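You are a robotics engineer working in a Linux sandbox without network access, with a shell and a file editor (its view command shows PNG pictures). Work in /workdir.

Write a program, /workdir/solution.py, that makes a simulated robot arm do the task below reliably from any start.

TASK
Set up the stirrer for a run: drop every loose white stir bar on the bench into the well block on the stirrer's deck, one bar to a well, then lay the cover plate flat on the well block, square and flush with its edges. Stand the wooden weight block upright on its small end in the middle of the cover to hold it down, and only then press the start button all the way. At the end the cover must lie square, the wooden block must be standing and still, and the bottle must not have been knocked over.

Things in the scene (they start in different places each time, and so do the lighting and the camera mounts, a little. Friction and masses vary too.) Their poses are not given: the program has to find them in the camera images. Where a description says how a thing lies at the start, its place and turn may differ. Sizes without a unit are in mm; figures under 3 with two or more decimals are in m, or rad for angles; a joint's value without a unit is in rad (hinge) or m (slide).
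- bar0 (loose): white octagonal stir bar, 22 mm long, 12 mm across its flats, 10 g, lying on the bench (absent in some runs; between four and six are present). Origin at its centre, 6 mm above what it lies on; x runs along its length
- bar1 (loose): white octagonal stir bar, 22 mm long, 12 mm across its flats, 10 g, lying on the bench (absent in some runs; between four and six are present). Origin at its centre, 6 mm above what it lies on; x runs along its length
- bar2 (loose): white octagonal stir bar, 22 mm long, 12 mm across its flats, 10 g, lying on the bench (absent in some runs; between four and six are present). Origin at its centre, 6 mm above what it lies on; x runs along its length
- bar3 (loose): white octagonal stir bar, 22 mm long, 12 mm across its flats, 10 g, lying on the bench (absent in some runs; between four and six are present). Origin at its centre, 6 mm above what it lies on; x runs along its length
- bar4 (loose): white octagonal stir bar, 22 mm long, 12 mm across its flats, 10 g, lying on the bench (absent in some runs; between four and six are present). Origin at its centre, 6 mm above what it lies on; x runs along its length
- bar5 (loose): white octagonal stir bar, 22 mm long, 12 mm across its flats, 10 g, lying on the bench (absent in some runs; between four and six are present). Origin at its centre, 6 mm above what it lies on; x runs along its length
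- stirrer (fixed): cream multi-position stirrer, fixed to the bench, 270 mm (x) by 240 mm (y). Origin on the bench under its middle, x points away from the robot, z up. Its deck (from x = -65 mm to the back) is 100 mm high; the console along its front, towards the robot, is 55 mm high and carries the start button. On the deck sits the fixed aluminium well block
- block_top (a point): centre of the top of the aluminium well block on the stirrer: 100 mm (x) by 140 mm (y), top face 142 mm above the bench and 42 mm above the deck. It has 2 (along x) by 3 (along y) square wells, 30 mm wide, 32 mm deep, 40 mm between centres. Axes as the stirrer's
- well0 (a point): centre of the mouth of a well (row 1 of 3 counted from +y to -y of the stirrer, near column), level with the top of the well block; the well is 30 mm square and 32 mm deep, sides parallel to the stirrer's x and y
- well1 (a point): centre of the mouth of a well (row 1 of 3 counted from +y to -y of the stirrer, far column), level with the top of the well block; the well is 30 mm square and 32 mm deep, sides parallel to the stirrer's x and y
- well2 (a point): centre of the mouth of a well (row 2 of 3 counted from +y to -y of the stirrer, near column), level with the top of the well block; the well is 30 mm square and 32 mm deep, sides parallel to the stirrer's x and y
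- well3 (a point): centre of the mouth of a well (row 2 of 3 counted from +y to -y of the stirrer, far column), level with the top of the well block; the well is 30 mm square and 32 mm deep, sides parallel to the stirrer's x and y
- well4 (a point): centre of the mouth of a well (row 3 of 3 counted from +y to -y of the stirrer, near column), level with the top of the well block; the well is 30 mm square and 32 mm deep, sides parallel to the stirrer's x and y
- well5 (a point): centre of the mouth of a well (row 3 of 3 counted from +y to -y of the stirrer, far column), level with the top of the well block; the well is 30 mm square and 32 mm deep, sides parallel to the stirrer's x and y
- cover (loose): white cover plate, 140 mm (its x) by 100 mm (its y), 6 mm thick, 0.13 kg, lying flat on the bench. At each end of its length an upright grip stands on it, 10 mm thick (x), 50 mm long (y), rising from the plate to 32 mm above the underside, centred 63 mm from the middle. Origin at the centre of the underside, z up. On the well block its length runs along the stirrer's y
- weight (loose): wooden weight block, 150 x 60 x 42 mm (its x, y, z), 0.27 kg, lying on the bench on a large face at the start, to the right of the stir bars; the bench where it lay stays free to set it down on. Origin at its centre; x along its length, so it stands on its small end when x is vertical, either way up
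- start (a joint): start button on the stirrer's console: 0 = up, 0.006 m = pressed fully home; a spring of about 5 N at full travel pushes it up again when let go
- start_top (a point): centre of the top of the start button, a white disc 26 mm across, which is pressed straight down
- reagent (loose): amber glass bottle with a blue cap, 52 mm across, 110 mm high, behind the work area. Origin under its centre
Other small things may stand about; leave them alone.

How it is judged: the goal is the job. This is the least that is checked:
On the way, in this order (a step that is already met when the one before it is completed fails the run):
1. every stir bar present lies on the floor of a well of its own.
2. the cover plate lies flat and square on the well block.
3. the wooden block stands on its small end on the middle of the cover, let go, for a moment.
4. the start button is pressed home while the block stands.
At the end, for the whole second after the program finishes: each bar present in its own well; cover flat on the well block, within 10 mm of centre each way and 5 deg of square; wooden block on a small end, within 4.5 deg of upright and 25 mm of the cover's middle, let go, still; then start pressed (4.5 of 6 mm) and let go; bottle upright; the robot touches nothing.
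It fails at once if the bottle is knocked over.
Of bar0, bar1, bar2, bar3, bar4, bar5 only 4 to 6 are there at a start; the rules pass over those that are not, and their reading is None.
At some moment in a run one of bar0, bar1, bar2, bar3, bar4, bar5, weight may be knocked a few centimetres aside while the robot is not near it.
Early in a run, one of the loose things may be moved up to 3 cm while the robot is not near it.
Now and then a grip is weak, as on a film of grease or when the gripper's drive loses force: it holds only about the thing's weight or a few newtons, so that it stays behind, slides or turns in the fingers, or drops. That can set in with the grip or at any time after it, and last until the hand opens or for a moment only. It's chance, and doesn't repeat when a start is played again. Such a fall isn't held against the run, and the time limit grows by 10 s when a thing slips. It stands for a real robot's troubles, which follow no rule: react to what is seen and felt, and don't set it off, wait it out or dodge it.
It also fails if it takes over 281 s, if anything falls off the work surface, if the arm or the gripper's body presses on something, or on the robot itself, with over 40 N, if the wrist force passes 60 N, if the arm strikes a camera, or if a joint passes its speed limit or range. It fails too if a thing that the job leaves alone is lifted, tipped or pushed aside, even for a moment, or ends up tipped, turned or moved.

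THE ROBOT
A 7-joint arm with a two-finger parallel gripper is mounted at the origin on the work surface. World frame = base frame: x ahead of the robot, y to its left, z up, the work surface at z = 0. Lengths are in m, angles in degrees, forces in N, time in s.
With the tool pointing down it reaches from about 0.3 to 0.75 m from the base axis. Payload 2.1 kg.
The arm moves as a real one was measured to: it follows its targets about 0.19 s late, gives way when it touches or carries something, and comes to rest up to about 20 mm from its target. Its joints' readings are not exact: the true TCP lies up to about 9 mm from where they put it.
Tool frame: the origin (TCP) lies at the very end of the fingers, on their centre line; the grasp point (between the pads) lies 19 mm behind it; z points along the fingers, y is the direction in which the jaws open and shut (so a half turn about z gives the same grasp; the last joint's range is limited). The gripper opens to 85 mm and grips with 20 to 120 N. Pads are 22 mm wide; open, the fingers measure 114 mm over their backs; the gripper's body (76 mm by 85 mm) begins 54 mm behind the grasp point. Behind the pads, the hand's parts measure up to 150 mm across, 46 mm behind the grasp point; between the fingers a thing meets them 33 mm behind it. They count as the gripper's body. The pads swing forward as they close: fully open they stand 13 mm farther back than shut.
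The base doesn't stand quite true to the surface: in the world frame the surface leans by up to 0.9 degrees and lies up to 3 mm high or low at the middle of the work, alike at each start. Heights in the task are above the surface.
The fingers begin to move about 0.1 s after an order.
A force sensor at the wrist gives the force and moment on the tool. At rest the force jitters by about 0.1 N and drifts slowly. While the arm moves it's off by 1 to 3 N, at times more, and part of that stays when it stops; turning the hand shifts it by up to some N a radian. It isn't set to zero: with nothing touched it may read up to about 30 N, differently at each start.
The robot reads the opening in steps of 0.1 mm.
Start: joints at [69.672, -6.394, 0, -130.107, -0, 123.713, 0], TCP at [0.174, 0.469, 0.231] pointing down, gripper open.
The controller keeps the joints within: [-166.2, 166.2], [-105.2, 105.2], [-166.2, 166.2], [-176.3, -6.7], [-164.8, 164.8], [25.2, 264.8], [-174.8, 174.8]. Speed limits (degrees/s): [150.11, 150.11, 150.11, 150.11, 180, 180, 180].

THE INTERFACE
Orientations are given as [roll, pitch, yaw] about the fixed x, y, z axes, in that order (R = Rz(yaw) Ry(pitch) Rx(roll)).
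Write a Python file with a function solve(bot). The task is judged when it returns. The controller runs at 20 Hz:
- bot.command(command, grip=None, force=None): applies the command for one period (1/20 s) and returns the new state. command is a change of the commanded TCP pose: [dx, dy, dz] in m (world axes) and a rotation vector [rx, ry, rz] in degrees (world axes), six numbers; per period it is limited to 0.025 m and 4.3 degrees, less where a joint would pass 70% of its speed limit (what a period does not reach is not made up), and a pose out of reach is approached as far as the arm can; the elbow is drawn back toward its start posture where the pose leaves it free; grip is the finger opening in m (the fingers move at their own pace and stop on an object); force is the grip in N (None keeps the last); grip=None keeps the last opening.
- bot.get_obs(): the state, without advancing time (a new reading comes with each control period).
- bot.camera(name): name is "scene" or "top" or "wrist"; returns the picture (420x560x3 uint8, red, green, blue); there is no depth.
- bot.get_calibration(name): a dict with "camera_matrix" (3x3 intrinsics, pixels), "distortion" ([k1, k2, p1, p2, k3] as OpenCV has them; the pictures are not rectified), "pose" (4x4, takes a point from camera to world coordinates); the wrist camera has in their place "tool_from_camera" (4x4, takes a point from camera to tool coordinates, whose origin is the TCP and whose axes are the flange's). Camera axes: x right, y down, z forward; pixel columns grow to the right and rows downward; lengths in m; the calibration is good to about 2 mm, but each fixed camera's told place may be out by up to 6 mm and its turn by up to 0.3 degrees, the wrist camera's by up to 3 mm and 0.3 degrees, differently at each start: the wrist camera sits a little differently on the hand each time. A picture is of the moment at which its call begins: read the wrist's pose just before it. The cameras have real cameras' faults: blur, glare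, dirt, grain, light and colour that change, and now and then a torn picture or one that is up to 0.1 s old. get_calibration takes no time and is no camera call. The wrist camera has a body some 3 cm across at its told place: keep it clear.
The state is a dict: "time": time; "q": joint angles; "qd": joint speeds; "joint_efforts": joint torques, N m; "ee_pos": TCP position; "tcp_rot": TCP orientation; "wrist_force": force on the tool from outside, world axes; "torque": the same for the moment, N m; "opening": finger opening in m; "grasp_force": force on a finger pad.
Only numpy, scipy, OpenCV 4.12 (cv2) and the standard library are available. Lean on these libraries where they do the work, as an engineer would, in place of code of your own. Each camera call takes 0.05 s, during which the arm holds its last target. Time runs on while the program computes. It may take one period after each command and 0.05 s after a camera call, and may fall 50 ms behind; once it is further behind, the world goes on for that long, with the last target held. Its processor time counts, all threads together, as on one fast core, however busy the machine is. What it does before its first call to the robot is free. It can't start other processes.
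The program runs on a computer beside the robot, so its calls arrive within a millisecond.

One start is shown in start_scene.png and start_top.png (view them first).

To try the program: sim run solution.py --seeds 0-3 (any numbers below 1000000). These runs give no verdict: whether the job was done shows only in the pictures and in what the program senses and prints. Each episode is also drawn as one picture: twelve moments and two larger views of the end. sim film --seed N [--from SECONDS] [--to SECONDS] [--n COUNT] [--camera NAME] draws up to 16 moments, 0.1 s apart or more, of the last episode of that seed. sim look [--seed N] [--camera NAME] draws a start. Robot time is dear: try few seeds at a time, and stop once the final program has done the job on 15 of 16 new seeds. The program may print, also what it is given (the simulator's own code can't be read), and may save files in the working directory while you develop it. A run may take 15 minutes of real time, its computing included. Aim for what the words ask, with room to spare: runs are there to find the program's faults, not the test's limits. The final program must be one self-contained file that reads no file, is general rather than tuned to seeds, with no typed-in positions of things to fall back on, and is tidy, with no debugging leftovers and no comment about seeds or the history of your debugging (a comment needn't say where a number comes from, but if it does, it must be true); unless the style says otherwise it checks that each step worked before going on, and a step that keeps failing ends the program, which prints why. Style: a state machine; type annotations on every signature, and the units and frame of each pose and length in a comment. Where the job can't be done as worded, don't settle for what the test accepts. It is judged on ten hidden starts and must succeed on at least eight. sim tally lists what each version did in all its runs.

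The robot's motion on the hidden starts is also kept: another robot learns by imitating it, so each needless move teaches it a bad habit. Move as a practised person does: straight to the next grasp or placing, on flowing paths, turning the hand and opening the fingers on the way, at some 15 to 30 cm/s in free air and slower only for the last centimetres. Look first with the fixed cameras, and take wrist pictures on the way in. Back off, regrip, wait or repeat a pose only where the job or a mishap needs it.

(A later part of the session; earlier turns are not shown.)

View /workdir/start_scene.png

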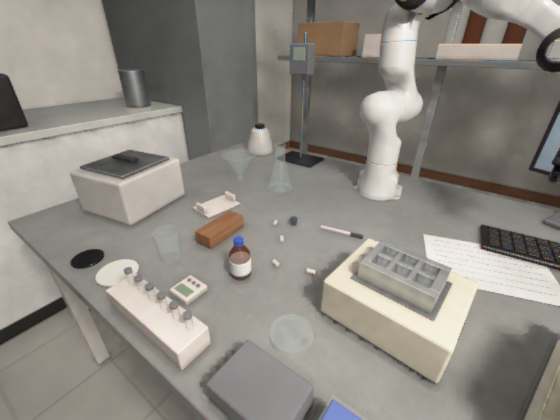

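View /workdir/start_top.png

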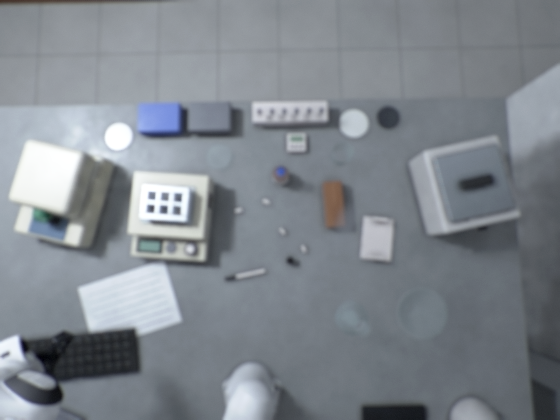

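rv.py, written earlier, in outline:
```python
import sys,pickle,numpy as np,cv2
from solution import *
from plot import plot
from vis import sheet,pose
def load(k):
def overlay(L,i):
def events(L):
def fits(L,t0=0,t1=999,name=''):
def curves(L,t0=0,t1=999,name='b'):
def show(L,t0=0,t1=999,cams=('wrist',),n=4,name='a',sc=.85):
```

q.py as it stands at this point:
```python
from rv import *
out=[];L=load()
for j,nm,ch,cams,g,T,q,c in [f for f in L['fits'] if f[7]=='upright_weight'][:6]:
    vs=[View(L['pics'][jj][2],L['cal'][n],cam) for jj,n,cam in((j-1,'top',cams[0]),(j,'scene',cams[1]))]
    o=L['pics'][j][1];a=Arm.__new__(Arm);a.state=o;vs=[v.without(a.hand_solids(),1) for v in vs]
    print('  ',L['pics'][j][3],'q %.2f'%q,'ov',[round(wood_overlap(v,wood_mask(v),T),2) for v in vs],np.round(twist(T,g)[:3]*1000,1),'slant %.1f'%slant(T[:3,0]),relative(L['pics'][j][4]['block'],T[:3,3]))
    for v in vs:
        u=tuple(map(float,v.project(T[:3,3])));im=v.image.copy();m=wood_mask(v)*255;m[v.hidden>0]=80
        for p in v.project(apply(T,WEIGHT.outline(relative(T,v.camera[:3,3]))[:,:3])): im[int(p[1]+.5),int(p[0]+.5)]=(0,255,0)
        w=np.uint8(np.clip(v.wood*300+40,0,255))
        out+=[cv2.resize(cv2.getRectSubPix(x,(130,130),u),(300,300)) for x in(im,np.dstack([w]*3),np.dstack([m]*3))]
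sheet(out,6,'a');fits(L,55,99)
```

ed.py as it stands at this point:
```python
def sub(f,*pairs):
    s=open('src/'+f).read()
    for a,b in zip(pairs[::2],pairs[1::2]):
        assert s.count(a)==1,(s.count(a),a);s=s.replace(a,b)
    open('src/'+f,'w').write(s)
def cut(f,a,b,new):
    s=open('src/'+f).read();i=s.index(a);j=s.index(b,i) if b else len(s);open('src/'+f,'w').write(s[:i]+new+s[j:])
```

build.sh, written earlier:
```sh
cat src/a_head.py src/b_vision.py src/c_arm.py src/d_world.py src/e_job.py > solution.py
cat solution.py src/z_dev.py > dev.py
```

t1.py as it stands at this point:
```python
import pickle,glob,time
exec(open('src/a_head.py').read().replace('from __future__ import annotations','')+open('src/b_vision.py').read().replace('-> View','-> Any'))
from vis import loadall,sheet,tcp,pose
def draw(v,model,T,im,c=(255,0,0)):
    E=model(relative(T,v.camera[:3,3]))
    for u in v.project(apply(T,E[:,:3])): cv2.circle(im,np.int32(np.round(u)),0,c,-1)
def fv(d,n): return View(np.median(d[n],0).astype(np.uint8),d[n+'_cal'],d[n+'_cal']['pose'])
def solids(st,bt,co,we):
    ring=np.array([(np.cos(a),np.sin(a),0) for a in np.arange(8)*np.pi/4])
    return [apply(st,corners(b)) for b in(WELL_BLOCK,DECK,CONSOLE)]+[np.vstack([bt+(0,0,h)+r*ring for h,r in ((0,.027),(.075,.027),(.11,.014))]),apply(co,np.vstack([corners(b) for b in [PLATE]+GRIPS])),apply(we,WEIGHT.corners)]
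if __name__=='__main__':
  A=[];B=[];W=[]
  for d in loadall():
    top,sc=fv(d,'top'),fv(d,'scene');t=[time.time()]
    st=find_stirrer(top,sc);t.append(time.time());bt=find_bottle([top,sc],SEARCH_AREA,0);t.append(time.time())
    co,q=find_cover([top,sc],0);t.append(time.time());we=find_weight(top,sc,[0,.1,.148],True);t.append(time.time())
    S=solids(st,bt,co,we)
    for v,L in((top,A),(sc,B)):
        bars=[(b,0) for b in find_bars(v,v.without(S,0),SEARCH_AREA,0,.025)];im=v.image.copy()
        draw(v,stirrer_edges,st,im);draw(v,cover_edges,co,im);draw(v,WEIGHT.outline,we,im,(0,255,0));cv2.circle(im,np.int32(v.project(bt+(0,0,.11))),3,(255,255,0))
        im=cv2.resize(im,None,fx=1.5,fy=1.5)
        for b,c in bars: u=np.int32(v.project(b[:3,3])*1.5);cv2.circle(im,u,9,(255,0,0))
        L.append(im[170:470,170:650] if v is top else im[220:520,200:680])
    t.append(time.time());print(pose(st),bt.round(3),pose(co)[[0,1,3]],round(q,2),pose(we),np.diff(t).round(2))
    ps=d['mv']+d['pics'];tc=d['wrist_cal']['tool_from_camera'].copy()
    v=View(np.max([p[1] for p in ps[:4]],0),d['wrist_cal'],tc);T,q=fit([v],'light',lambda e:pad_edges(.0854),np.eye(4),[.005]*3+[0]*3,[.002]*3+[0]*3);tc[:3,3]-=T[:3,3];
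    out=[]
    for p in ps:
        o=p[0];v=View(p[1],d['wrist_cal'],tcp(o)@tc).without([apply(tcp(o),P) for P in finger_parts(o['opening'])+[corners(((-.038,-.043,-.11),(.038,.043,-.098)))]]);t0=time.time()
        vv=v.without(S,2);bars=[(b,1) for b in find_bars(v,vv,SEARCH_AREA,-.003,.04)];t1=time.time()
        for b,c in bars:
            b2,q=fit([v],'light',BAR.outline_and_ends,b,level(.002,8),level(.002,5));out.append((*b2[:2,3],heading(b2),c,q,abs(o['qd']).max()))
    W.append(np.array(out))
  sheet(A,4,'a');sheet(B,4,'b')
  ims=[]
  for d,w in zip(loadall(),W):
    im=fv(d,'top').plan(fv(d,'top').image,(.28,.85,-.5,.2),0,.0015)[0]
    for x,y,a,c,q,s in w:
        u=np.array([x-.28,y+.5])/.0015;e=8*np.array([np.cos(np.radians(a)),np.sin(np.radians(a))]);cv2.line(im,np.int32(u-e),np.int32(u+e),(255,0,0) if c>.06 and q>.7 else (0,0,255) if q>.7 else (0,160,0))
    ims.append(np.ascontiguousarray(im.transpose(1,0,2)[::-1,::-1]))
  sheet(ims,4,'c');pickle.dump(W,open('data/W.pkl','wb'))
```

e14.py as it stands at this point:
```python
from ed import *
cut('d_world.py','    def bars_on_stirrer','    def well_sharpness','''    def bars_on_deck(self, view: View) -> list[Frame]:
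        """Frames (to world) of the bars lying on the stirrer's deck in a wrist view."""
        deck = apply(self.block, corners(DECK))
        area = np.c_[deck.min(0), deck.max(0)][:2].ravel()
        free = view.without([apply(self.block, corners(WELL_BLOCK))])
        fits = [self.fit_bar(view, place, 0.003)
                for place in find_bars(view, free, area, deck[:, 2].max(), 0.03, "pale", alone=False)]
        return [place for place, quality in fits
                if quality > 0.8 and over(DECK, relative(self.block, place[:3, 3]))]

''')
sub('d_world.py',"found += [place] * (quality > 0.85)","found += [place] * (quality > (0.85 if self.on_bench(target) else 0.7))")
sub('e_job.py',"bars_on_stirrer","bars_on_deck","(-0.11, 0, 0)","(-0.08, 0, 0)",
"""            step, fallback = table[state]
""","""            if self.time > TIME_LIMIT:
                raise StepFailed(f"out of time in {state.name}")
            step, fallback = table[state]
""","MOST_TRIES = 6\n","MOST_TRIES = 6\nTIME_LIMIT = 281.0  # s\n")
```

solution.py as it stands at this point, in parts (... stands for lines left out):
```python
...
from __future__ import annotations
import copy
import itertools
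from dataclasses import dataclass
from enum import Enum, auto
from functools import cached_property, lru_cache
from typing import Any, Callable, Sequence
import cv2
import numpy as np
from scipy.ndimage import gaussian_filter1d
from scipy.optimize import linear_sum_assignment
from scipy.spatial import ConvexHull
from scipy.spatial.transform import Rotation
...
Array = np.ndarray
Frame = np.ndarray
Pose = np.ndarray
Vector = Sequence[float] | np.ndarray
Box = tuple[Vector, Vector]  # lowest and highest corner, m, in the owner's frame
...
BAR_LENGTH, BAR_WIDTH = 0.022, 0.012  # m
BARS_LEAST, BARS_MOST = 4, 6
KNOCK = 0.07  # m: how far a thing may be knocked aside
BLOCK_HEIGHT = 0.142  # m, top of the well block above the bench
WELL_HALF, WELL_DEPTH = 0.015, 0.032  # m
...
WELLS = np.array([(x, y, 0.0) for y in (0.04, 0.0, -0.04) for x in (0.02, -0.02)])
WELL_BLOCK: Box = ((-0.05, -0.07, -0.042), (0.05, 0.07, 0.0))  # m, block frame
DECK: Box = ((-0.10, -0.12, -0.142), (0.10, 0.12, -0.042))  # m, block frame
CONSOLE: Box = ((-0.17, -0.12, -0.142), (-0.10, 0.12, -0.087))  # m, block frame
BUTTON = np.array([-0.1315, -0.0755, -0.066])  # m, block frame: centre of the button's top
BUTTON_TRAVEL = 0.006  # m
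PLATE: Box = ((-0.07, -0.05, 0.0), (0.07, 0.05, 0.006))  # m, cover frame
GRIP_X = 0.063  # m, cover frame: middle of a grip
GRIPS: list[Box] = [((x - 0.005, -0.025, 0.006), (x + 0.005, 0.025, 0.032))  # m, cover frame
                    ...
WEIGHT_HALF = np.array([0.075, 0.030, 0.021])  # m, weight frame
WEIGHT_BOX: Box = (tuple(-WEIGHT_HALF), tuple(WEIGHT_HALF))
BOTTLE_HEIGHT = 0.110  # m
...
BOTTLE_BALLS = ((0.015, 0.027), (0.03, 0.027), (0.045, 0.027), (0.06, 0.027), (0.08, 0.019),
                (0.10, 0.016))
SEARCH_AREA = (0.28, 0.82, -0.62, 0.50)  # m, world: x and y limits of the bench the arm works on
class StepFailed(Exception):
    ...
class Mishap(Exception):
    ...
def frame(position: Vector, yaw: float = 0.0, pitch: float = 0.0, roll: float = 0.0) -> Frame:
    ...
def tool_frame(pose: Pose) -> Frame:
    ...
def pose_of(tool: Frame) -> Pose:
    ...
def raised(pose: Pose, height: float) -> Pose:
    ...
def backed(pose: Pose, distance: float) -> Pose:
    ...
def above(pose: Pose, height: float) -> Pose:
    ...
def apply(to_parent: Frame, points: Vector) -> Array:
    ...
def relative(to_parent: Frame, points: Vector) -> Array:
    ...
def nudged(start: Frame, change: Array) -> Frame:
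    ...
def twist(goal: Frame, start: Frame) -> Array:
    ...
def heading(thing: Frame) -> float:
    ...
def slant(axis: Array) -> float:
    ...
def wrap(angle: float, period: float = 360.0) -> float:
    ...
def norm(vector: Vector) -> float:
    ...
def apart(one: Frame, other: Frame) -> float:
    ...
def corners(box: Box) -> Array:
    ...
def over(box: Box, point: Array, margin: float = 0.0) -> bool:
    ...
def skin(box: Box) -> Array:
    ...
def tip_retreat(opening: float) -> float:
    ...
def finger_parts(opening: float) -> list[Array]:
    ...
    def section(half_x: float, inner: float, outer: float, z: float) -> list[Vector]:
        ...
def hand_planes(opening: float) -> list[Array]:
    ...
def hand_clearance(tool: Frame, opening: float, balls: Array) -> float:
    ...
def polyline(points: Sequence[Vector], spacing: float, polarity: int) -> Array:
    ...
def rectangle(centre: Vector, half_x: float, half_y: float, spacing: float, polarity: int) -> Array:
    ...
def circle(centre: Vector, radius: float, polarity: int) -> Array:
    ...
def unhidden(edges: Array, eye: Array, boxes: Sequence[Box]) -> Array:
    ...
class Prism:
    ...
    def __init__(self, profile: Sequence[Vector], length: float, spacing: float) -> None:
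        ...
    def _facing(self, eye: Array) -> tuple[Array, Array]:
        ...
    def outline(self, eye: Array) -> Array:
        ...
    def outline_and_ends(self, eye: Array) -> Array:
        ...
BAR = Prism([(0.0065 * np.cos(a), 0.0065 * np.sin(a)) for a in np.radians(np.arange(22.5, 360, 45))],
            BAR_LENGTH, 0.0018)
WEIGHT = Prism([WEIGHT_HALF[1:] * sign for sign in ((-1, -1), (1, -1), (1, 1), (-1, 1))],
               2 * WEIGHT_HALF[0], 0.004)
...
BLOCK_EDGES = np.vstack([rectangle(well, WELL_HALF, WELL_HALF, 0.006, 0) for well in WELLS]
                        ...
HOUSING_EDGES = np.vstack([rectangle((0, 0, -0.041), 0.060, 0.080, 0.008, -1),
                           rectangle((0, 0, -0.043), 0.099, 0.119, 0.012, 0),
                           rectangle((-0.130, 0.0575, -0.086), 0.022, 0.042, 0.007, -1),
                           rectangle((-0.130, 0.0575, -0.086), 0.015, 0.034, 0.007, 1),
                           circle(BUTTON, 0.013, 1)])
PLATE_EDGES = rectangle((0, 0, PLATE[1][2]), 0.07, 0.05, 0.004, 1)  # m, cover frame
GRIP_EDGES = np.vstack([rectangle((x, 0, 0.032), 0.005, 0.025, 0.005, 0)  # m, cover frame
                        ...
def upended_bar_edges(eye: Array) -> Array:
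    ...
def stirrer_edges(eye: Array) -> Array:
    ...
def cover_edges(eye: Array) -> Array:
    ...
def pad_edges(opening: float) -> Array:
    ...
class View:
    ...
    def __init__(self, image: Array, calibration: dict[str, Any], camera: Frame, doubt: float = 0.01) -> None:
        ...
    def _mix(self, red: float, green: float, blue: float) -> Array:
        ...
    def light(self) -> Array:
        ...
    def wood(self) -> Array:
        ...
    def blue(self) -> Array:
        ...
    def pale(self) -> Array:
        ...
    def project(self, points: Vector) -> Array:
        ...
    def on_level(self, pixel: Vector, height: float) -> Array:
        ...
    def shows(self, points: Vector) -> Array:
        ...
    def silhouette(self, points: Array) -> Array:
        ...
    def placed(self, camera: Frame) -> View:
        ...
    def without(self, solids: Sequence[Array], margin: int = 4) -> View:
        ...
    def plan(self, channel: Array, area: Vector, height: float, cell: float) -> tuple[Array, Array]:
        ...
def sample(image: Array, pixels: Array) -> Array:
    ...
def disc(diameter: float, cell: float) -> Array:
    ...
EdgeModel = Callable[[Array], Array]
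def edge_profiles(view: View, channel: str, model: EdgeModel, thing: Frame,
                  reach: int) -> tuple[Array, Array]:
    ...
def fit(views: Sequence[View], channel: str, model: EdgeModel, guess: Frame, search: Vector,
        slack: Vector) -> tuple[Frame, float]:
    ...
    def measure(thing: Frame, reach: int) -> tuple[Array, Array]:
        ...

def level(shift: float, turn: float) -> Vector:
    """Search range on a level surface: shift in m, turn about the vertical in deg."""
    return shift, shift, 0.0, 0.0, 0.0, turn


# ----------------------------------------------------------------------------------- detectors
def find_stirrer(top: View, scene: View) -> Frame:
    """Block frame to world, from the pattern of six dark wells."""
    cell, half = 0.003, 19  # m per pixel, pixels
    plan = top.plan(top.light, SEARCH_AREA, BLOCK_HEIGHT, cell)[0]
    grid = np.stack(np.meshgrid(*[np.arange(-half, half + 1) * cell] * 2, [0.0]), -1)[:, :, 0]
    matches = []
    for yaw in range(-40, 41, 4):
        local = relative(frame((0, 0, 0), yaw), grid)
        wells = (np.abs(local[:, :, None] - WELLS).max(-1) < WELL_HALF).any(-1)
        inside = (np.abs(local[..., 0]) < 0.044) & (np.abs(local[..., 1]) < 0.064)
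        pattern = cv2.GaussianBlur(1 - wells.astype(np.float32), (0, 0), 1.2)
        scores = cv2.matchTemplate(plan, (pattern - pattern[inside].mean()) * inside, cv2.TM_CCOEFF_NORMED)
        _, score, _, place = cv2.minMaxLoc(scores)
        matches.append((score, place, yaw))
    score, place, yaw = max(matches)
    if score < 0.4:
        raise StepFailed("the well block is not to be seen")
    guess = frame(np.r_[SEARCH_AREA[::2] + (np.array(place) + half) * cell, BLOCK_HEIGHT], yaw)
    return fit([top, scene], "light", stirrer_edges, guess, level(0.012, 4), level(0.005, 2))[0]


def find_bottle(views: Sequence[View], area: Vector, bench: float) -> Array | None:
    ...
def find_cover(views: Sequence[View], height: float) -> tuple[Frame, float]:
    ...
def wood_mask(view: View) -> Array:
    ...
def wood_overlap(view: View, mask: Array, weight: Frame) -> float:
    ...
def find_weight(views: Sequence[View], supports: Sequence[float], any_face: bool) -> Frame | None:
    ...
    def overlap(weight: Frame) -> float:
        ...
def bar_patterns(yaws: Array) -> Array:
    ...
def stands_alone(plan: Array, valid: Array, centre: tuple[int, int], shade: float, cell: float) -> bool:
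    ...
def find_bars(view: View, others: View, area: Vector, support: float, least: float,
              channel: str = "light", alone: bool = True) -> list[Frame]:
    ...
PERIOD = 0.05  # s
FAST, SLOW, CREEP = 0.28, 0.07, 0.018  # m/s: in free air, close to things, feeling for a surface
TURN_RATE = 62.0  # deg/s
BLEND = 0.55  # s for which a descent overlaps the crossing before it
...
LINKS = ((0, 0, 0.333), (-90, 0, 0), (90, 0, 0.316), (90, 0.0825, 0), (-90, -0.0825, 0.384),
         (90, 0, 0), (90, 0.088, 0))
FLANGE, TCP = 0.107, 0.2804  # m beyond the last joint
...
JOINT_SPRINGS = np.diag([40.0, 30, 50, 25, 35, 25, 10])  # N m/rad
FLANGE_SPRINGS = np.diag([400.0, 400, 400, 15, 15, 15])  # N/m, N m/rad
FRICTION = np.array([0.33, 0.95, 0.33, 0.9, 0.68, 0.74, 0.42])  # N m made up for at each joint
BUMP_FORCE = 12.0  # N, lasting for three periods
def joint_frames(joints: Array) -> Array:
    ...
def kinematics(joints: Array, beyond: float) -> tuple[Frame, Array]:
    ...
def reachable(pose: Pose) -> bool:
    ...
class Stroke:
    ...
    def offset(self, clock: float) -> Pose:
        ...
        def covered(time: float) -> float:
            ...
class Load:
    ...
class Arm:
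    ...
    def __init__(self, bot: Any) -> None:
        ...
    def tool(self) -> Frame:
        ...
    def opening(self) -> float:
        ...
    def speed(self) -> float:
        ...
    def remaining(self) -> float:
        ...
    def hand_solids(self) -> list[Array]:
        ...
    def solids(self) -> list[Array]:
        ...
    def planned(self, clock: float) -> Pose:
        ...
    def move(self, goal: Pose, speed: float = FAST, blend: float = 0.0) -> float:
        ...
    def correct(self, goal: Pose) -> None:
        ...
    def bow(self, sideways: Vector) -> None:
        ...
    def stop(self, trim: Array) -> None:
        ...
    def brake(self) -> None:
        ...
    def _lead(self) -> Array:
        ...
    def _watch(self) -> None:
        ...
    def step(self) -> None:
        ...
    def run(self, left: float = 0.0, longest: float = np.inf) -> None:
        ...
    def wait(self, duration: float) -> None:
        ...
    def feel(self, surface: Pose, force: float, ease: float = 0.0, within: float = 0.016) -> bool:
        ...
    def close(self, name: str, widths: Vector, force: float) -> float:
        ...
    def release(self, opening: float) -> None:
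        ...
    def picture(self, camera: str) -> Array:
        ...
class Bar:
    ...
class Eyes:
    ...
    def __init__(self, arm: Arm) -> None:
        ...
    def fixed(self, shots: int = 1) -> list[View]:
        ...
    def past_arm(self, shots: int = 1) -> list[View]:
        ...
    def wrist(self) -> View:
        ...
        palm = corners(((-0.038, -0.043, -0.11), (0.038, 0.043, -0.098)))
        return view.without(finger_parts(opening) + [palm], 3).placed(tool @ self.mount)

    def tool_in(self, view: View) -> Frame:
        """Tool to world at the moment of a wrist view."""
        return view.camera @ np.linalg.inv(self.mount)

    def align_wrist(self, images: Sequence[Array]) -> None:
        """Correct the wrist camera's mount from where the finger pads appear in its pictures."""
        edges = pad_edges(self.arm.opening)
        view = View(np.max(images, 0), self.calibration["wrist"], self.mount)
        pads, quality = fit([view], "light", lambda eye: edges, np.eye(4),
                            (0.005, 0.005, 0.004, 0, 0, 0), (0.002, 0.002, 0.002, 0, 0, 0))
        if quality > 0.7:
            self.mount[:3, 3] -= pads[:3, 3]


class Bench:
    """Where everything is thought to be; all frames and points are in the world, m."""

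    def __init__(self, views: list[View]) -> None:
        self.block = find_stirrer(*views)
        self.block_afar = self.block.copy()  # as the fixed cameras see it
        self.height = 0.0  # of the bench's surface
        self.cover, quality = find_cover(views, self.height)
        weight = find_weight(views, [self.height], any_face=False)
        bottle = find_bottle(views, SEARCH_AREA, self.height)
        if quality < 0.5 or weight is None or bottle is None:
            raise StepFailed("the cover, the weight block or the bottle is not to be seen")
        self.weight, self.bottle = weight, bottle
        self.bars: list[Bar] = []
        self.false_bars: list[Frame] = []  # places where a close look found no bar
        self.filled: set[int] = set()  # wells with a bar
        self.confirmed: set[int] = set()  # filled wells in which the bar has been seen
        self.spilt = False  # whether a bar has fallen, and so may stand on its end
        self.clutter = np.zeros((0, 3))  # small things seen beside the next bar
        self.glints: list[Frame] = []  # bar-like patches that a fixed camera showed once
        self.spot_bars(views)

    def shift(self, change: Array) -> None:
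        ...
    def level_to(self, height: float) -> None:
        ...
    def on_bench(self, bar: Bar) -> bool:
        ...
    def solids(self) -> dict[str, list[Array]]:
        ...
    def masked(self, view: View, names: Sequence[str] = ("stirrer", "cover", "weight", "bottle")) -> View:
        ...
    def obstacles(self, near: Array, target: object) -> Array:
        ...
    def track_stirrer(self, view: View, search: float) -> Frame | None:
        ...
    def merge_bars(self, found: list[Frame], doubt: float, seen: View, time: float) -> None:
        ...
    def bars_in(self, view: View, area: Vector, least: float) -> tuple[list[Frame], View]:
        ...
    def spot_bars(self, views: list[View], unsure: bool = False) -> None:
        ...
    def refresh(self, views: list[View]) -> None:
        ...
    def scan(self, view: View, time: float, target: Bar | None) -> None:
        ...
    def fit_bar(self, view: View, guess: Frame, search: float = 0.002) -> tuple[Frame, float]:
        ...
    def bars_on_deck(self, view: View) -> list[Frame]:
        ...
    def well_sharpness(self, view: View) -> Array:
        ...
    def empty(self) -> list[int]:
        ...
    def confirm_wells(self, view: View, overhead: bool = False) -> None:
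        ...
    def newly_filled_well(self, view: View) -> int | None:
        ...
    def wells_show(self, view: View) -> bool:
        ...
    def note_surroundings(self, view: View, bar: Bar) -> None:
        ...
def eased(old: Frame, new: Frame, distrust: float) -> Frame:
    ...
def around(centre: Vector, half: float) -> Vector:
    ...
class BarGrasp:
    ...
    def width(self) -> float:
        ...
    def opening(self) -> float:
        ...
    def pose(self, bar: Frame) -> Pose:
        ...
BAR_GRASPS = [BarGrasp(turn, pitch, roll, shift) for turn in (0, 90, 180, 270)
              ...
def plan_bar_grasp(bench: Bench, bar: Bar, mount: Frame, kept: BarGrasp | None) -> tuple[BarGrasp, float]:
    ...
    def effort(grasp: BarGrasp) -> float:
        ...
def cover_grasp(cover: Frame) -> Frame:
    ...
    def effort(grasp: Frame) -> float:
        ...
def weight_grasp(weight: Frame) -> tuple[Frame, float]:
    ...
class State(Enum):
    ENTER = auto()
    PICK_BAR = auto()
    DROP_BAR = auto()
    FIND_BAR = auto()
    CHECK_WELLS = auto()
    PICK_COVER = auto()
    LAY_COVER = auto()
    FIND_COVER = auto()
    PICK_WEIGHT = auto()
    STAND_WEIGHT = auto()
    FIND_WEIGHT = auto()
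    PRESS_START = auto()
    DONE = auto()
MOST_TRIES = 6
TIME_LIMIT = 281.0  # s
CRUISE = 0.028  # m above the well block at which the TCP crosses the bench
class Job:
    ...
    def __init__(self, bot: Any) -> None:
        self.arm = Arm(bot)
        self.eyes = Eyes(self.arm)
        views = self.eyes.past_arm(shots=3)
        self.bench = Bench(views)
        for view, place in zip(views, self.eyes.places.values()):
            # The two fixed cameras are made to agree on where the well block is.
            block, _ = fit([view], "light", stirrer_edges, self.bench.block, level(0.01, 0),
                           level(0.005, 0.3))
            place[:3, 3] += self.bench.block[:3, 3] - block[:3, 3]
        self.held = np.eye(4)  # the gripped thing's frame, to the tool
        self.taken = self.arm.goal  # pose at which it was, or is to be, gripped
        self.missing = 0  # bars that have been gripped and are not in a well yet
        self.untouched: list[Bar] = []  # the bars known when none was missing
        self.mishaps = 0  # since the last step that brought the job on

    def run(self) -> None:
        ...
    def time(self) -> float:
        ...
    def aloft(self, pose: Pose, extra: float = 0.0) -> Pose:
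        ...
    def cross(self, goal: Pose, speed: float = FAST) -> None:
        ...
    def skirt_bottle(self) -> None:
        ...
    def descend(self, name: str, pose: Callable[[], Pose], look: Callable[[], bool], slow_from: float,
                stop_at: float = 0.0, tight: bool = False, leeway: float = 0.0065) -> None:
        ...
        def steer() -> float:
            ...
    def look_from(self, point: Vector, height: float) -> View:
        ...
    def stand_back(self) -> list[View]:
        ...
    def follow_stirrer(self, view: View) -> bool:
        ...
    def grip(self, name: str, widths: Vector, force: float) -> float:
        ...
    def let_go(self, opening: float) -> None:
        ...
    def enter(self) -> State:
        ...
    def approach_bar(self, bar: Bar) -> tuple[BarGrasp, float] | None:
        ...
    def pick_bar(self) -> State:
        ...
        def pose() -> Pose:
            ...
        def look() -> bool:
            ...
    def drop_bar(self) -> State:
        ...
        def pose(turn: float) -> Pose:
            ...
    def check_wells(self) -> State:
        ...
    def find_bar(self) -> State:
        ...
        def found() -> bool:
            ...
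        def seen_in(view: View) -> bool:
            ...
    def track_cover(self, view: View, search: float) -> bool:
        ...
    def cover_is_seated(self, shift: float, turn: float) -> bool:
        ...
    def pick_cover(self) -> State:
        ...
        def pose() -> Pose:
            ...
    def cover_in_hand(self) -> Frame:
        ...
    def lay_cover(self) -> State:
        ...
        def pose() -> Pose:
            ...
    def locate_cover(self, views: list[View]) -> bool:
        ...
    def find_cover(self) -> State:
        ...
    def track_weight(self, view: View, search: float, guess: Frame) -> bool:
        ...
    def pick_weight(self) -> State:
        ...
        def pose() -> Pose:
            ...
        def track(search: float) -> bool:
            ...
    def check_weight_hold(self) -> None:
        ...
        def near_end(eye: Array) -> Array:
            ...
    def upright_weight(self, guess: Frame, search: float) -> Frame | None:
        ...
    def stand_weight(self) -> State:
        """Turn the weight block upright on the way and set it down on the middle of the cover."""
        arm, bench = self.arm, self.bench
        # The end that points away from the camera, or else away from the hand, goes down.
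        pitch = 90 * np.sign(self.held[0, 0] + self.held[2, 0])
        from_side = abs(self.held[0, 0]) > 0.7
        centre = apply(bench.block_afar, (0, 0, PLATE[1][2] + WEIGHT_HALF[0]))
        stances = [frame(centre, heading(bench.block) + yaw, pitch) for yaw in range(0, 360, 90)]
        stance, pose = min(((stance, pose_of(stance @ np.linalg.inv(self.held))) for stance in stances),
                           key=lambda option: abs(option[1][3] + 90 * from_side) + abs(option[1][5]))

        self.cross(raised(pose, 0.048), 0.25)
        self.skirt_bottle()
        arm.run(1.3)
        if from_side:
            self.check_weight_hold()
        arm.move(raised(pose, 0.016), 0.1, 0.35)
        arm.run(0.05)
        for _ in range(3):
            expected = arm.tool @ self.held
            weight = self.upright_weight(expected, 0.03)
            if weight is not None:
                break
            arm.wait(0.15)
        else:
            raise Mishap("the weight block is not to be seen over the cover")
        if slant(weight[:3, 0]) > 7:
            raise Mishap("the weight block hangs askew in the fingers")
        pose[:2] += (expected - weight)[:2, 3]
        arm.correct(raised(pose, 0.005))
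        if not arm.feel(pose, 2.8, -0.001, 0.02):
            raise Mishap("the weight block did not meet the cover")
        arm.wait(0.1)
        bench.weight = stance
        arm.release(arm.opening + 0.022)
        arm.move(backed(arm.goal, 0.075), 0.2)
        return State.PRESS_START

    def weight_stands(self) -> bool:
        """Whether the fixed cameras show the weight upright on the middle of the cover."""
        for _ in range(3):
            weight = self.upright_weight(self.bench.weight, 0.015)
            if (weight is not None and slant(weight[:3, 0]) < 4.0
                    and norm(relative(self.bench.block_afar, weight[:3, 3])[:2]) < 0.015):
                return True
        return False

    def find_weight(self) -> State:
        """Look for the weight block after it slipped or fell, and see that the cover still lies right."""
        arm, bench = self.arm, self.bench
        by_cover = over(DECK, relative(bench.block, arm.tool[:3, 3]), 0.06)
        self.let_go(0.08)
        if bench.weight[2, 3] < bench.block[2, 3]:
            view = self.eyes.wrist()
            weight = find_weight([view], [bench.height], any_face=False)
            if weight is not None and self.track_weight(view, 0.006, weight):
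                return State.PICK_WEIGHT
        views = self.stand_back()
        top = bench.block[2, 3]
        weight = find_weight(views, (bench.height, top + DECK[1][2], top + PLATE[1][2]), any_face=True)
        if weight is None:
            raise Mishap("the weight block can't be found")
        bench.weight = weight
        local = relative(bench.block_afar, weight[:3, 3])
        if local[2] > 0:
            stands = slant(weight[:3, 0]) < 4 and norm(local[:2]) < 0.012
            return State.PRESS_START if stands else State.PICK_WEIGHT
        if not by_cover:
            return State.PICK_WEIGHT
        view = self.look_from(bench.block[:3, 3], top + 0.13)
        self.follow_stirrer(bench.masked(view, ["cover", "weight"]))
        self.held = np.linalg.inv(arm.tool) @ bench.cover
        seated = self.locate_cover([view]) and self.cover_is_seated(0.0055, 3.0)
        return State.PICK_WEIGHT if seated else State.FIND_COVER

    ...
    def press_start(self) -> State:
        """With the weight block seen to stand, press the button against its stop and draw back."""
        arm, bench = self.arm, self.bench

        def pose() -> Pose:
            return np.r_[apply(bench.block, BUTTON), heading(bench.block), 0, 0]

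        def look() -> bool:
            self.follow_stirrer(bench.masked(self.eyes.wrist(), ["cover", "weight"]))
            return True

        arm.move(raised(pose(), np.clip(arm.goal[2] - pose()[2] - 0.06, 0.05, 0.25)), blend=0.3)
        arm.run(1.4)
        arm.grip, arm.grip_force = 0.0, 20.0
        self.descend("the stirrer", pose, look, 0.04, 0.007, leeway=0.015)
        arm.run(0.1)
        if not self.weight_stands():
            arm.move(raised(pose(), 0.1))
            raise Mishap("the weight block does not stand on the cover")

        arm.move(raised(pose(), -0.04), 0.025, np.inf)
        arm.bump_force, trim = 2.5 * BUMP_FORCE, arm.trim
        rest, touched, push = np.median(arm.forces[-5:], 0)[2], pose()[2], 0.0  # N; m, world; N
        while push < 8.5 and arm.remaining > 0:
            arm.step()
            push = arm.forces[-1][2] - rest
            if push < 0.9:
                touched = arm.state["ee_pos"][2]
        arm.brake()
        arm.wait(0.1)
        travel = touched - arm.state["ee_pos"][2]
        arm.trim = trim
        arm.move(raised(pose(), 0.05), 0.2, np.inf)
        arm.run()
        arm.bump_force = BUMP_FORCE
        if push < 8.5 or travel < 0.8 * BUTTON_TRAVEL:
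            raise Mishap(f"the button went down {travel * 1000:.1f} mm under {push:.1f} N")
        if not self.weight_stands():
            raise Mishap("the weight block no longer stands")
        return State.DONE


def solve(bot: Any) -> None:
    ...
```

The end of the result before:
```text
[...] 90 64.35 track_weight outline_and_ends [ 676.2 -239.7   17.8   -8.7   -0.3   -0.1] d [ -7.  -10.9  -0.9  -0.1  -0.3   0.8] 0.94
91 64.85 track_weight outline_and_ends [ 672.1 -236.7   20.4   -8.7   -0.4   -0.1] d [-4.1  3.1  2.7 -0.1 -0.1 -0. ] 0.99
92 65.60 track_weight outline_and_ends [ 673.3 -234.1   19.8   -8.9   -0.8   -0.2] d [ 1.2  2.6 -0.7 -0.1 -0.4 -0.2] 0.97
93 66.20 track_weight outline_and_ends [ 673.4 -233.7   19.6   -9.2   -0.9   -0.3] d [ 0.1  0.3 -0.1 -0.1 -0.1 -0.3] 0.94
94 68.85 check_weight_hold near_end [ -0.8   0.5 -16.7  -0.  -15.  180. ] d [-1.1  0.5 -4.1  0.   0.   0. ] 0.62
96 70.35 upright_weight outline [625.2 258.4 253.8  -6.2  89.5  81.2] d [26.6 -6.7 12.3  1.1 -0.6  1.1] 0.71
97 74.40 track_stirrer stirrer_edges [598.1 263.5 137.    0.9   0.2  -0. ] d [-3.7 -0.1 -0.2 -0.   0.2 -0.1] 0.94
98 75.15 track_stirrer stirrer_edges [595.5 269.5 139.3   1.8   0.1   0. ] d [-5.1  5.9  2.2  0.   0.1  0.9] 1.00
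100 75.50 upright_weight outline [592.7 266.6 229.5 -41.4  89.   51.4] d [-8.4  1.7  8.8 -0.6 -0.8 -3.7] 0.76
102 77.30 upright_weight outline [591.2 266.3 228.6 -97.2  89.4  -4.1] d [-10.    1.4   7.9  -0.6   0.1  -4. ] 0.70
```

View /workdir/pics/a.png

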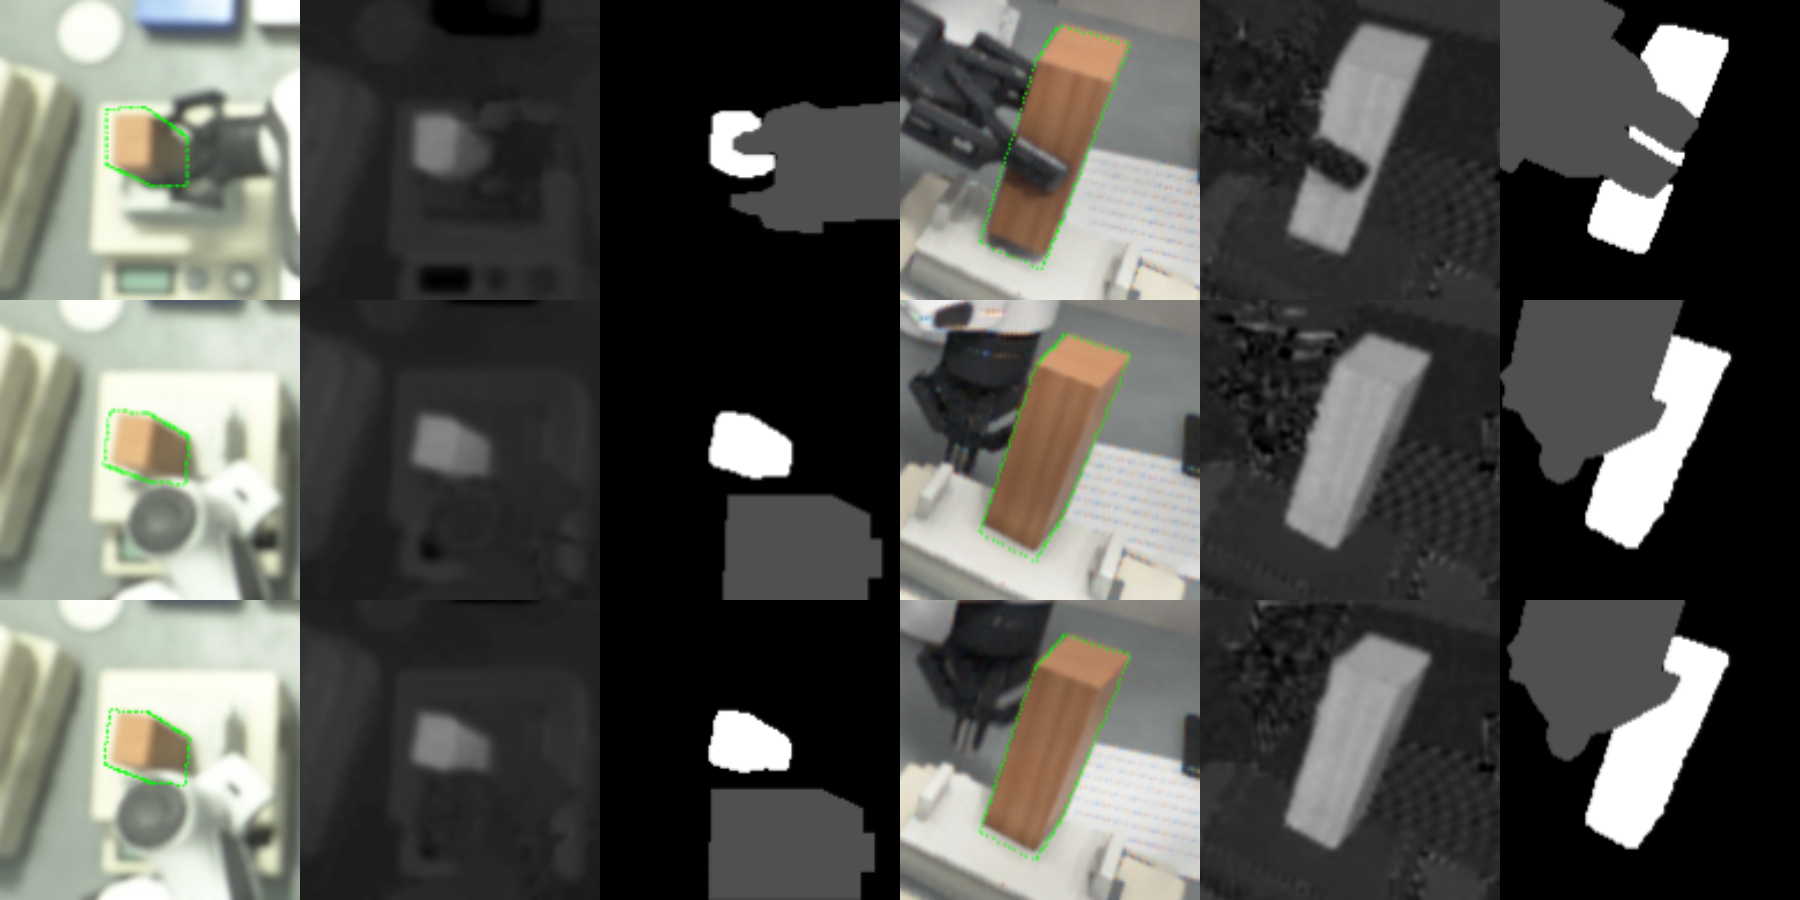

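```bash
cd /workdir && cp data/r_40574.pkl keep/; cat > q.py <<'E'
from rv import *
out=[];L=load(40574);fits(L,0,4);s=[p[4] for p in L['pics'] if p[3]=='pick_bar'][0]
print([(np.round(1000*(s['places'][n]-L['cal'][n]['pose'])[:3,3]).tolist()) for n in('top','scene')],[L['cal'][n]['pose'][:3,3] for n in('top','scene')])
for j,n in((0,'top'),(3,'scene')):
    v=View(L['pics'][j][2],L['cal'][n],s['places'][n]);im=cv2.resize(v.image,None,fx=4,fy=4,interpolation=cv2.INTER_CUBIC);T=s['block'];im0=im.copy()
    for p in v.project(apply(T,stirrer_edges(relative(T,v.camera[:3,3]))[:,:3])): cv2.circle(im,np.int32(p*4+2),1,(255,0,0),-1)
    out+=[cv2.getRectSubPix(x,(640,560),tuple(map(float,4*v.project(T[:3,3])))) for x in(im0,im)]
sheet(out,2,'a')
E
python3 q.py
```

View /workdir/pics/a.png

```text
5 0.25 find_stirrer stirrer_edges [591.3 268.2 142.   -0.5   0.    0. ] d [-15.7  -8.8   0.    0.    0.   -0.5] 0.75
5 0.25 find_cover cover_edges [ 491.8 -338.9    0.     6.3    0.     0. ] d [ 4.6  4.9  0.   0.   0.  -5.7] 0.84
5 0.25 find_cover cover_edges [ 491.  -339.2    0.    -1.5    0.     0. ] d [-2.5  7.1  0.   0.   0.  10.5] 0.86
5 0.25 find_cover cover_edges [ 492.1 -339.2    0.     4.7    0.     0. ] d [ 1.9  4.9  0.   0.   0.  -1.3] 0.88
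5 0.25 find_weight outline [ 673.3 -225.6   21.    -9.5    0.     0. ] d [-6.4 -4.1  0.   0.   0.   0.8] 0.86
5 0.25 __init__ stirrer_edges [586.1 277.1 142.   -0.6   0.    0. ] d [-5.2  8.9  0.   0.   0.  -0.1] 0.74
5 0.25 __init__ stirrer_edges [590.7 267.9 142.   -0.3   0.    0. ] d [-0.6 -0.4  0.   0.   0.   0.2] 0.97
8 2.37 align_wrist <lambda> [-0.5 -1.4 -1.2  0.   0.   0. ] d [-0.5 -1.4 -1.2  0.   0.   0. ] 1.00
8 2.37 track_stirrer stirrer_edges [601.1 264.9 139.7   1.    0.   -0.2] d [ 9.8 -3.3 -2.3 -0.2  0.   1.5] 0.95
9 2.57 track_stirrer stirrer_edges [600.7 263.5 139.2   0.9   0.   -0.3] d [ 9.4 -4.7 -2.8 -0.3  0.   1.4] 0.97
10 3.22 <genexpr> outline_and_ends [627.9 -36.8   3.7   0.3   0.    0. ] d [-0.6 -1.6  0.   0.   0.   0.3] 0.98
10 3.22 <genexpr> outline_and_ends [674.1 -80.7   3.7  58.9   0.    0. ] d [-0.1  1.   0.   0.   0.  -1.1] 0.99
10 3.22 <genexpr> outline_and_ends [432.4   0.5   3.7   8.    0.    0. ] d [ 1.9 -0.3  0.   0.   0.  -2. ] 0.98
[[15.0, -12.0, -2.0], [10.0, -3.0, -2.0]] [array([ 0.4057, -0.0725,  1.2345]), array([1.0417, 0.3086, 0.5337])]
```

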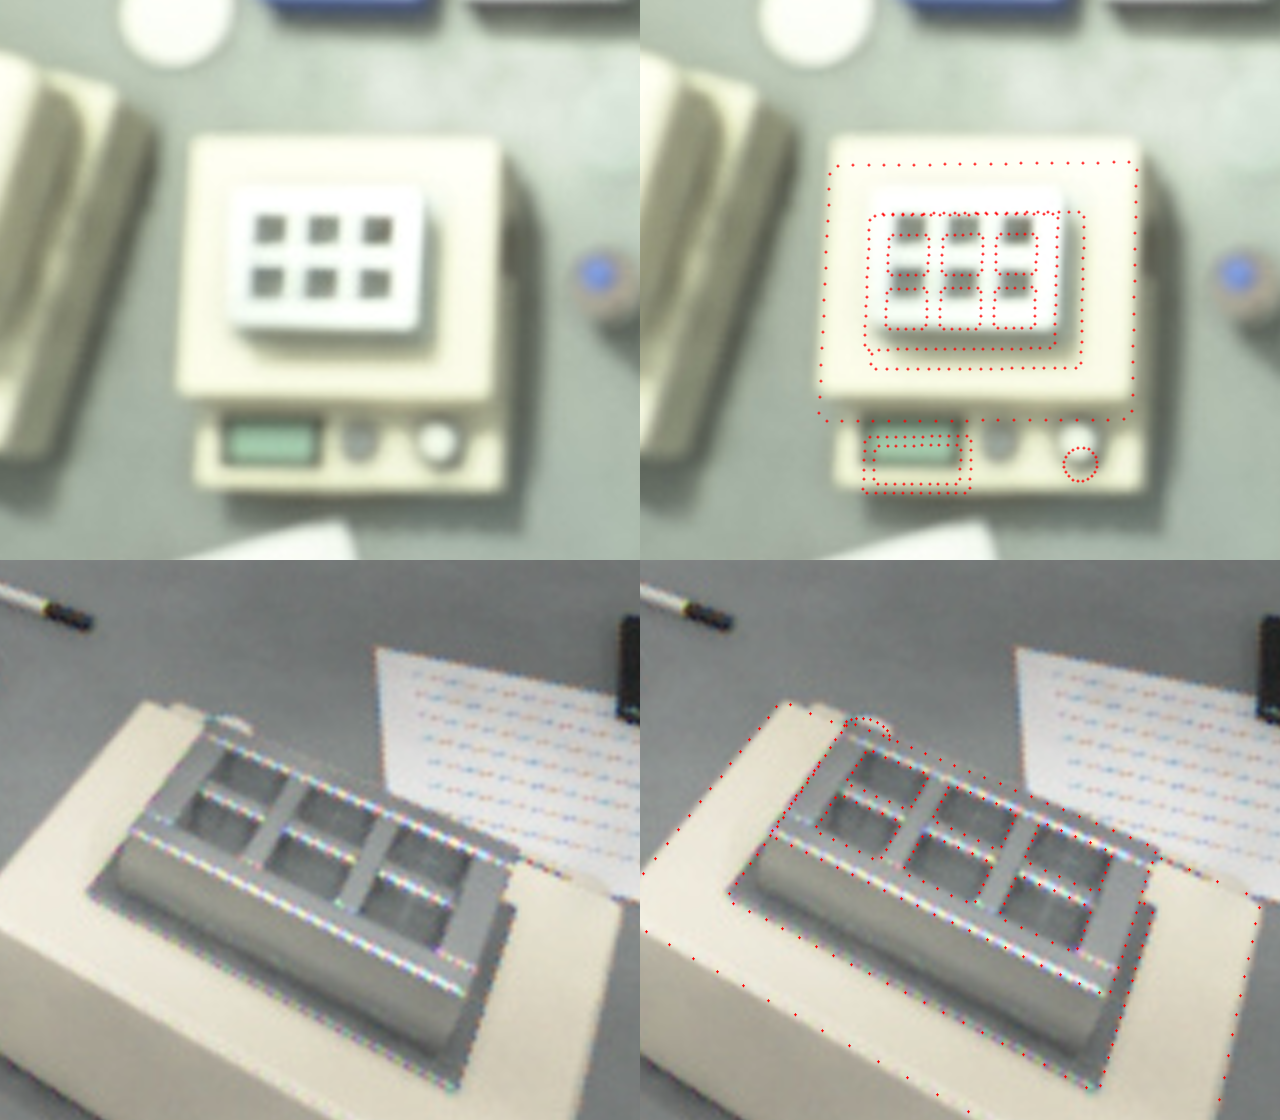

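```bash
cd /workdir && cat > e19.py <<'E'
from ed import *
sub('b_vision.py','''def find_stirrer(top: View, scene: View) -> Frame:
    """Block frame to world, from the pattern of six dark wells."""''','''def find_stirrer(top: View, scene: View) -> tuple[Frame, Frame]:
    """Block frame to world as each camera sees it, from the pattern of six dark wells."""''',
'''    return fit([top, scene], "light", stirrer_edges, guess, level(0.012, 4), level(0.005, 2))[0]
''','''    in_top = fit([top], "light", stirrer_edges, guess, level(0.003, 3), level(0.003, 2))[0]
    return in_top, fit([scene], "light", stirrer_edges, in_top, level(0.028, 3), level(0.005, 2))[0]
''')
sub('d_world.py','''    def __init__(self, views: list[View]) -> None:
        self.block = find_stirrer(*views)
''','''    def __init__(self, views: list[View], block: Frame) -> None:
        self.block = block  # block frame to world
''',
'''    def align_wrist(''','''    def align_fixed(self) -> tuple[list[View], Frame]:
        """Make the fixed cameras agree on the well block; returns their views and its frame (to world)."""
        top, scene = self.past_arm(shots=3)
        in_top, block = find_stirrer(top, scene)
        self.places["top"][:3, 3] += block[:3, 3] - in_top[:3, 3]
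        return [top.placed(self.places["top"].copy()), scene], block

    def align_wrist(''')
cut('e_job.py','        views = self.eyes.past_arm(shots=3)\n        self.bench','        self.held = np.eye(4)','        self.bench = Bench(*self.eyes.align_fixed())\n')
sub('e_job.py',"        pose[:2] += (expected - weight)[:2, 3]\n","        miss = (weight - expected)[:2, 3]  # m, world; more than the arm can be off is not believed\n        pose[:2] -= miss / max(1.0, norm(miss) / 0.015)\n",
"""            if (weight is not None and slant(weight[:3, 0]) < 4.0
                    and norm(relative(self.bench.block_afar, weight[:3, 3])[:2]) < 0.015):
""","""            if weight is not None and self.stands_right(weight):
""",
"self.upright_weight(self.bench.weight, 0.015)","self.upright_weight(self.bench.weight, 0.02)",
'''    def weight_stands(self)''','''    def stands_right(self, weight: Frame) -> bool:
        """Whether a frame of the weight (to world) is upright on the middle of the cover."""
        local = relative(self.bench.block_afar, weight[:3, 3])
        return bool(slant(weight[:3, 0]) < 4.0 and norm(local[:2]) < 0.016 and local[2] > 0)

    def weight_stands(self)''',
"""        local = relative(bench.block_afar, weight[:3, 3])
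        if local[2] > 0:
            stands = slant(weight[:3, 0]) < 4 and norm(local[:2]) < 0.012
            return State.PRESS_START if stands else State.PICK_WEIGHT
        if not by_cover:
""","""        if self.stands_right(weight):
            return State.PRESS_START
        if weight[2, 3] > top or not by_cover:
""",
"""any_face=True)
        if weight is None:
""","""any_face=True)
        if weight is None:
            weight = find_weight([self.eyes.wrist()], [bench.height], any_face=True)
        if weight is None:
""",
"""        arm.move(raised(pose(), np.clip(arm.goal[2] - pose()[2] - 0.06, 0.05, 0.25)), blend=0.3)
""","""        height = arm.goal[2] - pose()[2]  # m above the button
        overhead = arm.goal[2] > bench.weight[2, 3] + WEIGHT_HALF[0]
        if overhead:
            arm.move(raised(pose(), height), blend=0.1)
        else:
            arm.move(raised(pose(), max(height - 0.06, 0.05)), blend=0.3)
""","0.04, 0.007, leeway=0.015)","0.04, 0.007, tight=overhead, leeway=0.015)")
E
python3 e19.py; sh build.sh; python3 -m pyflakes solution.py; sed -n '/def placed/,/def plan/p' src/b_vision.py | head -12; cat > q.py <<'E'
from rv import *
import glob,solution
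Q=[];_f=solution.fit
def f(*a):
    r=_f(*a);Q.append(r[1]);return r
solution.fit=f
for p in sorted(glob.glob('data/r_*.pkl')):
    L=pickle.load(open(p,'rb'));P=[(n,o,cv2.imdecode(im,1) if im.ndim<3 else im) for n,o,im,c,s in L['pics'][:6]]
    class B:
        i=0
        def get_obs(s):return P[0][1]
        def get_calibration(s,n):return L['cal'][n]
        def camera(s,n):s.i+=1;return P[s.i-1][2]
    Q.clear();J=Job(B());s=[x[4] for x in L['pics'] if x[4]][0]
    print(p[7:12],np.round(Q[:6],2),'top',np.round(1000*(J.eyes.places['top']-L['cal']['top']['pose'])[:2,3]),'old',np.round(1000*(s['places']['top']-s['places']['scene']-L['cal']['top']['pose']+L['cal']['scene']['pose'])[:2,3]),'dblock',np.round(twist(J.bench.block,s['block'])[[0,1,5]]*[1e3,1e3,57],1),'bars',len(J.bench.bars),len(s['bars']),'cov',round(1e3*apart(J.bench.cover,s['cover'])),'w',round(1e3*apart(J.bench.weight,s['weight'])))
E
python3 q.py
```

```text
    def placed(self, camera: Frame) -> View:
        """The same picture with the camera's frame given in another parent frame."""
        other = copy.copy(self)
        other.camera = camera
        return other

    def without(self, solids: Sequence[Array], margin: int = 4) -> View:
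        """The same view with convex solids (corners, m, world) and a margin (pixels) ignored."""
        other = copy.copy(self)
        mask = np.max([self.silhouette(solid) for solid in solids], 0)
        other.hidden = self.hidden | cv2.dilate(mask, np.ones((2 * margin + 1,) * 2, np.uint8))
        return other
39651 [0.89 0.96 0.97 0.97 0.97 1.  ] top [5. 4.] old [6. 4.] dblock [ 2.9  0.3 -0.6] bars 4 4 cov 6 w 5
39959 [0.89 0.97 0.95 0.95 0.96 0.99] top [17. -7.] old [16. -6.] dblock [ 3.4 -0.1  0.5] bars 5 5 cov 15 w 7
40062 [0.91 0.97 0.97 0.97 0.97 1.  ] top [2. 4.] old [2. 3.] dblock [0.5 0.7 0.4] bars 6 6 cov 2 w 3
40574 [0.89 0.97 0.96 0.96 0.96 1.  ] top [-13.  -9.] old [ 5. -9.] dblock [-0.8 -0.4  0.5] bars 6 6 cov 13 w 10
40648 [0.79 0.94 0.74 0.77 0.79 0.99] top [10. -1.] old [10. -2.] dblock [3.4 0.  0.2] bars 4 4 cov 6 w 5
40697 [0.94 0.99 0.95 0.93 0.94 1.  ] top [ 7. -3.] old [ 7. -3.] dblock [ 3.1 -0.8  0.3] bars 4 4 cov 4 w 4
40961 [0.81 0.98 0.9  0.91 0.9  1.  ] top [4. 2.] old [4. 1.] dblock [ 1.  0. -0.] bars 5 5 cov 3 w 3
40992 [0.65 0.94 0.89 0.88 0.89 1.  ] top [-7.  3.] old [-7.  2.] dblock [-1.   0.1  0. ] bars 4 5 cov 5 w 2
41049 [0.95 0.94 0.92 0.91 0.92 0.98] top [15. 12.] old [15. 10.] dblock [11.6  0.6 -2.1] bars 5 5 cov 15 w 15
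41098 [0.87 0.94 0.95 0.96 0.95 1.  ] top [-0.  3.] old [-0.  2.] dblock [-0.1  0.8 -0.2] bars 5 5 cov 3 w 2
41726 [0.88 0.99 0.9  0.9  0.91 1.  ] top [-9. -1.] old [-9. -1.] dblock [-3.  -0.   0.9] bars 6 6 cov 7 w 7
41923 [0.92 0.99 0.91 0.92 0.91 0.93] top [8. 1.] old [8. 1.] dblock [ 4.4 -0.2 -0. ] bars 4 4 cov 5 w 4
42022 [0.85 0.98 0.8  0.78 0.78 0.99] top [10.  5.] old [10.  4.] dblock [ 6.5 -0.1 -1.1] bars 8 8 cov 4 w 7
42401 [0.92 0.97 0.97 0.97 0.97 1.  ] top [6. 6.] old [6. 6.] dblock [ 3.1  1.7 -0.6] bars 5 5 cov 7 w 5
43077 [0.94 0.99 0.98 0.98 0.98 1.  ] top [ 8. -2.] old [ 8. -2.] dblock [ 4.5 -0.   0.3] bars 6 6 cov 4 w 4
43158 [0.92 0.94 0.95 0.95 0.95 1.  ] top [11.  4.] old [11.  4.] dblock [ 7.3  1.2 -0.3] bars 5 5 cov 5 w 8
43317 [0.96 0.99 0.92 0.92 0.92 1.  ] top [-1.  0.] old [-1. -0.] dblock [-0.4 -0.1  0.1] bars 6 6 cov 1 w 1
43383 [0.77 0.98 0.94 0.94 0.94 1.  ] top [-4. -1.] old [-4. -1.] dblock [-1.2 -0.1  0.1] bars 5 5 cov 2 w 2
43632 [0.91 0.97 0.95 0.96 0.95 1.  ] top [4. 7.] old [4. 6.] dblock [ 1.2  0.9 -0.7] bars 5 5 cov 6 w 6
43676 [0.88 0.9  0.96 0.96 0.96 0.99] top [9. 5.] old [9. 4.] dblock [ 4.5  0.7 -0.6] bars 6 6 cov 7 w 7
43768 [0.94 0.99 0.95 0.96 0.95 1.  ] top [14. -3.] old [14. -3.] dblock [ 2.3 -0.5  0.5] bars 5 5 cov 13 w 4
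```

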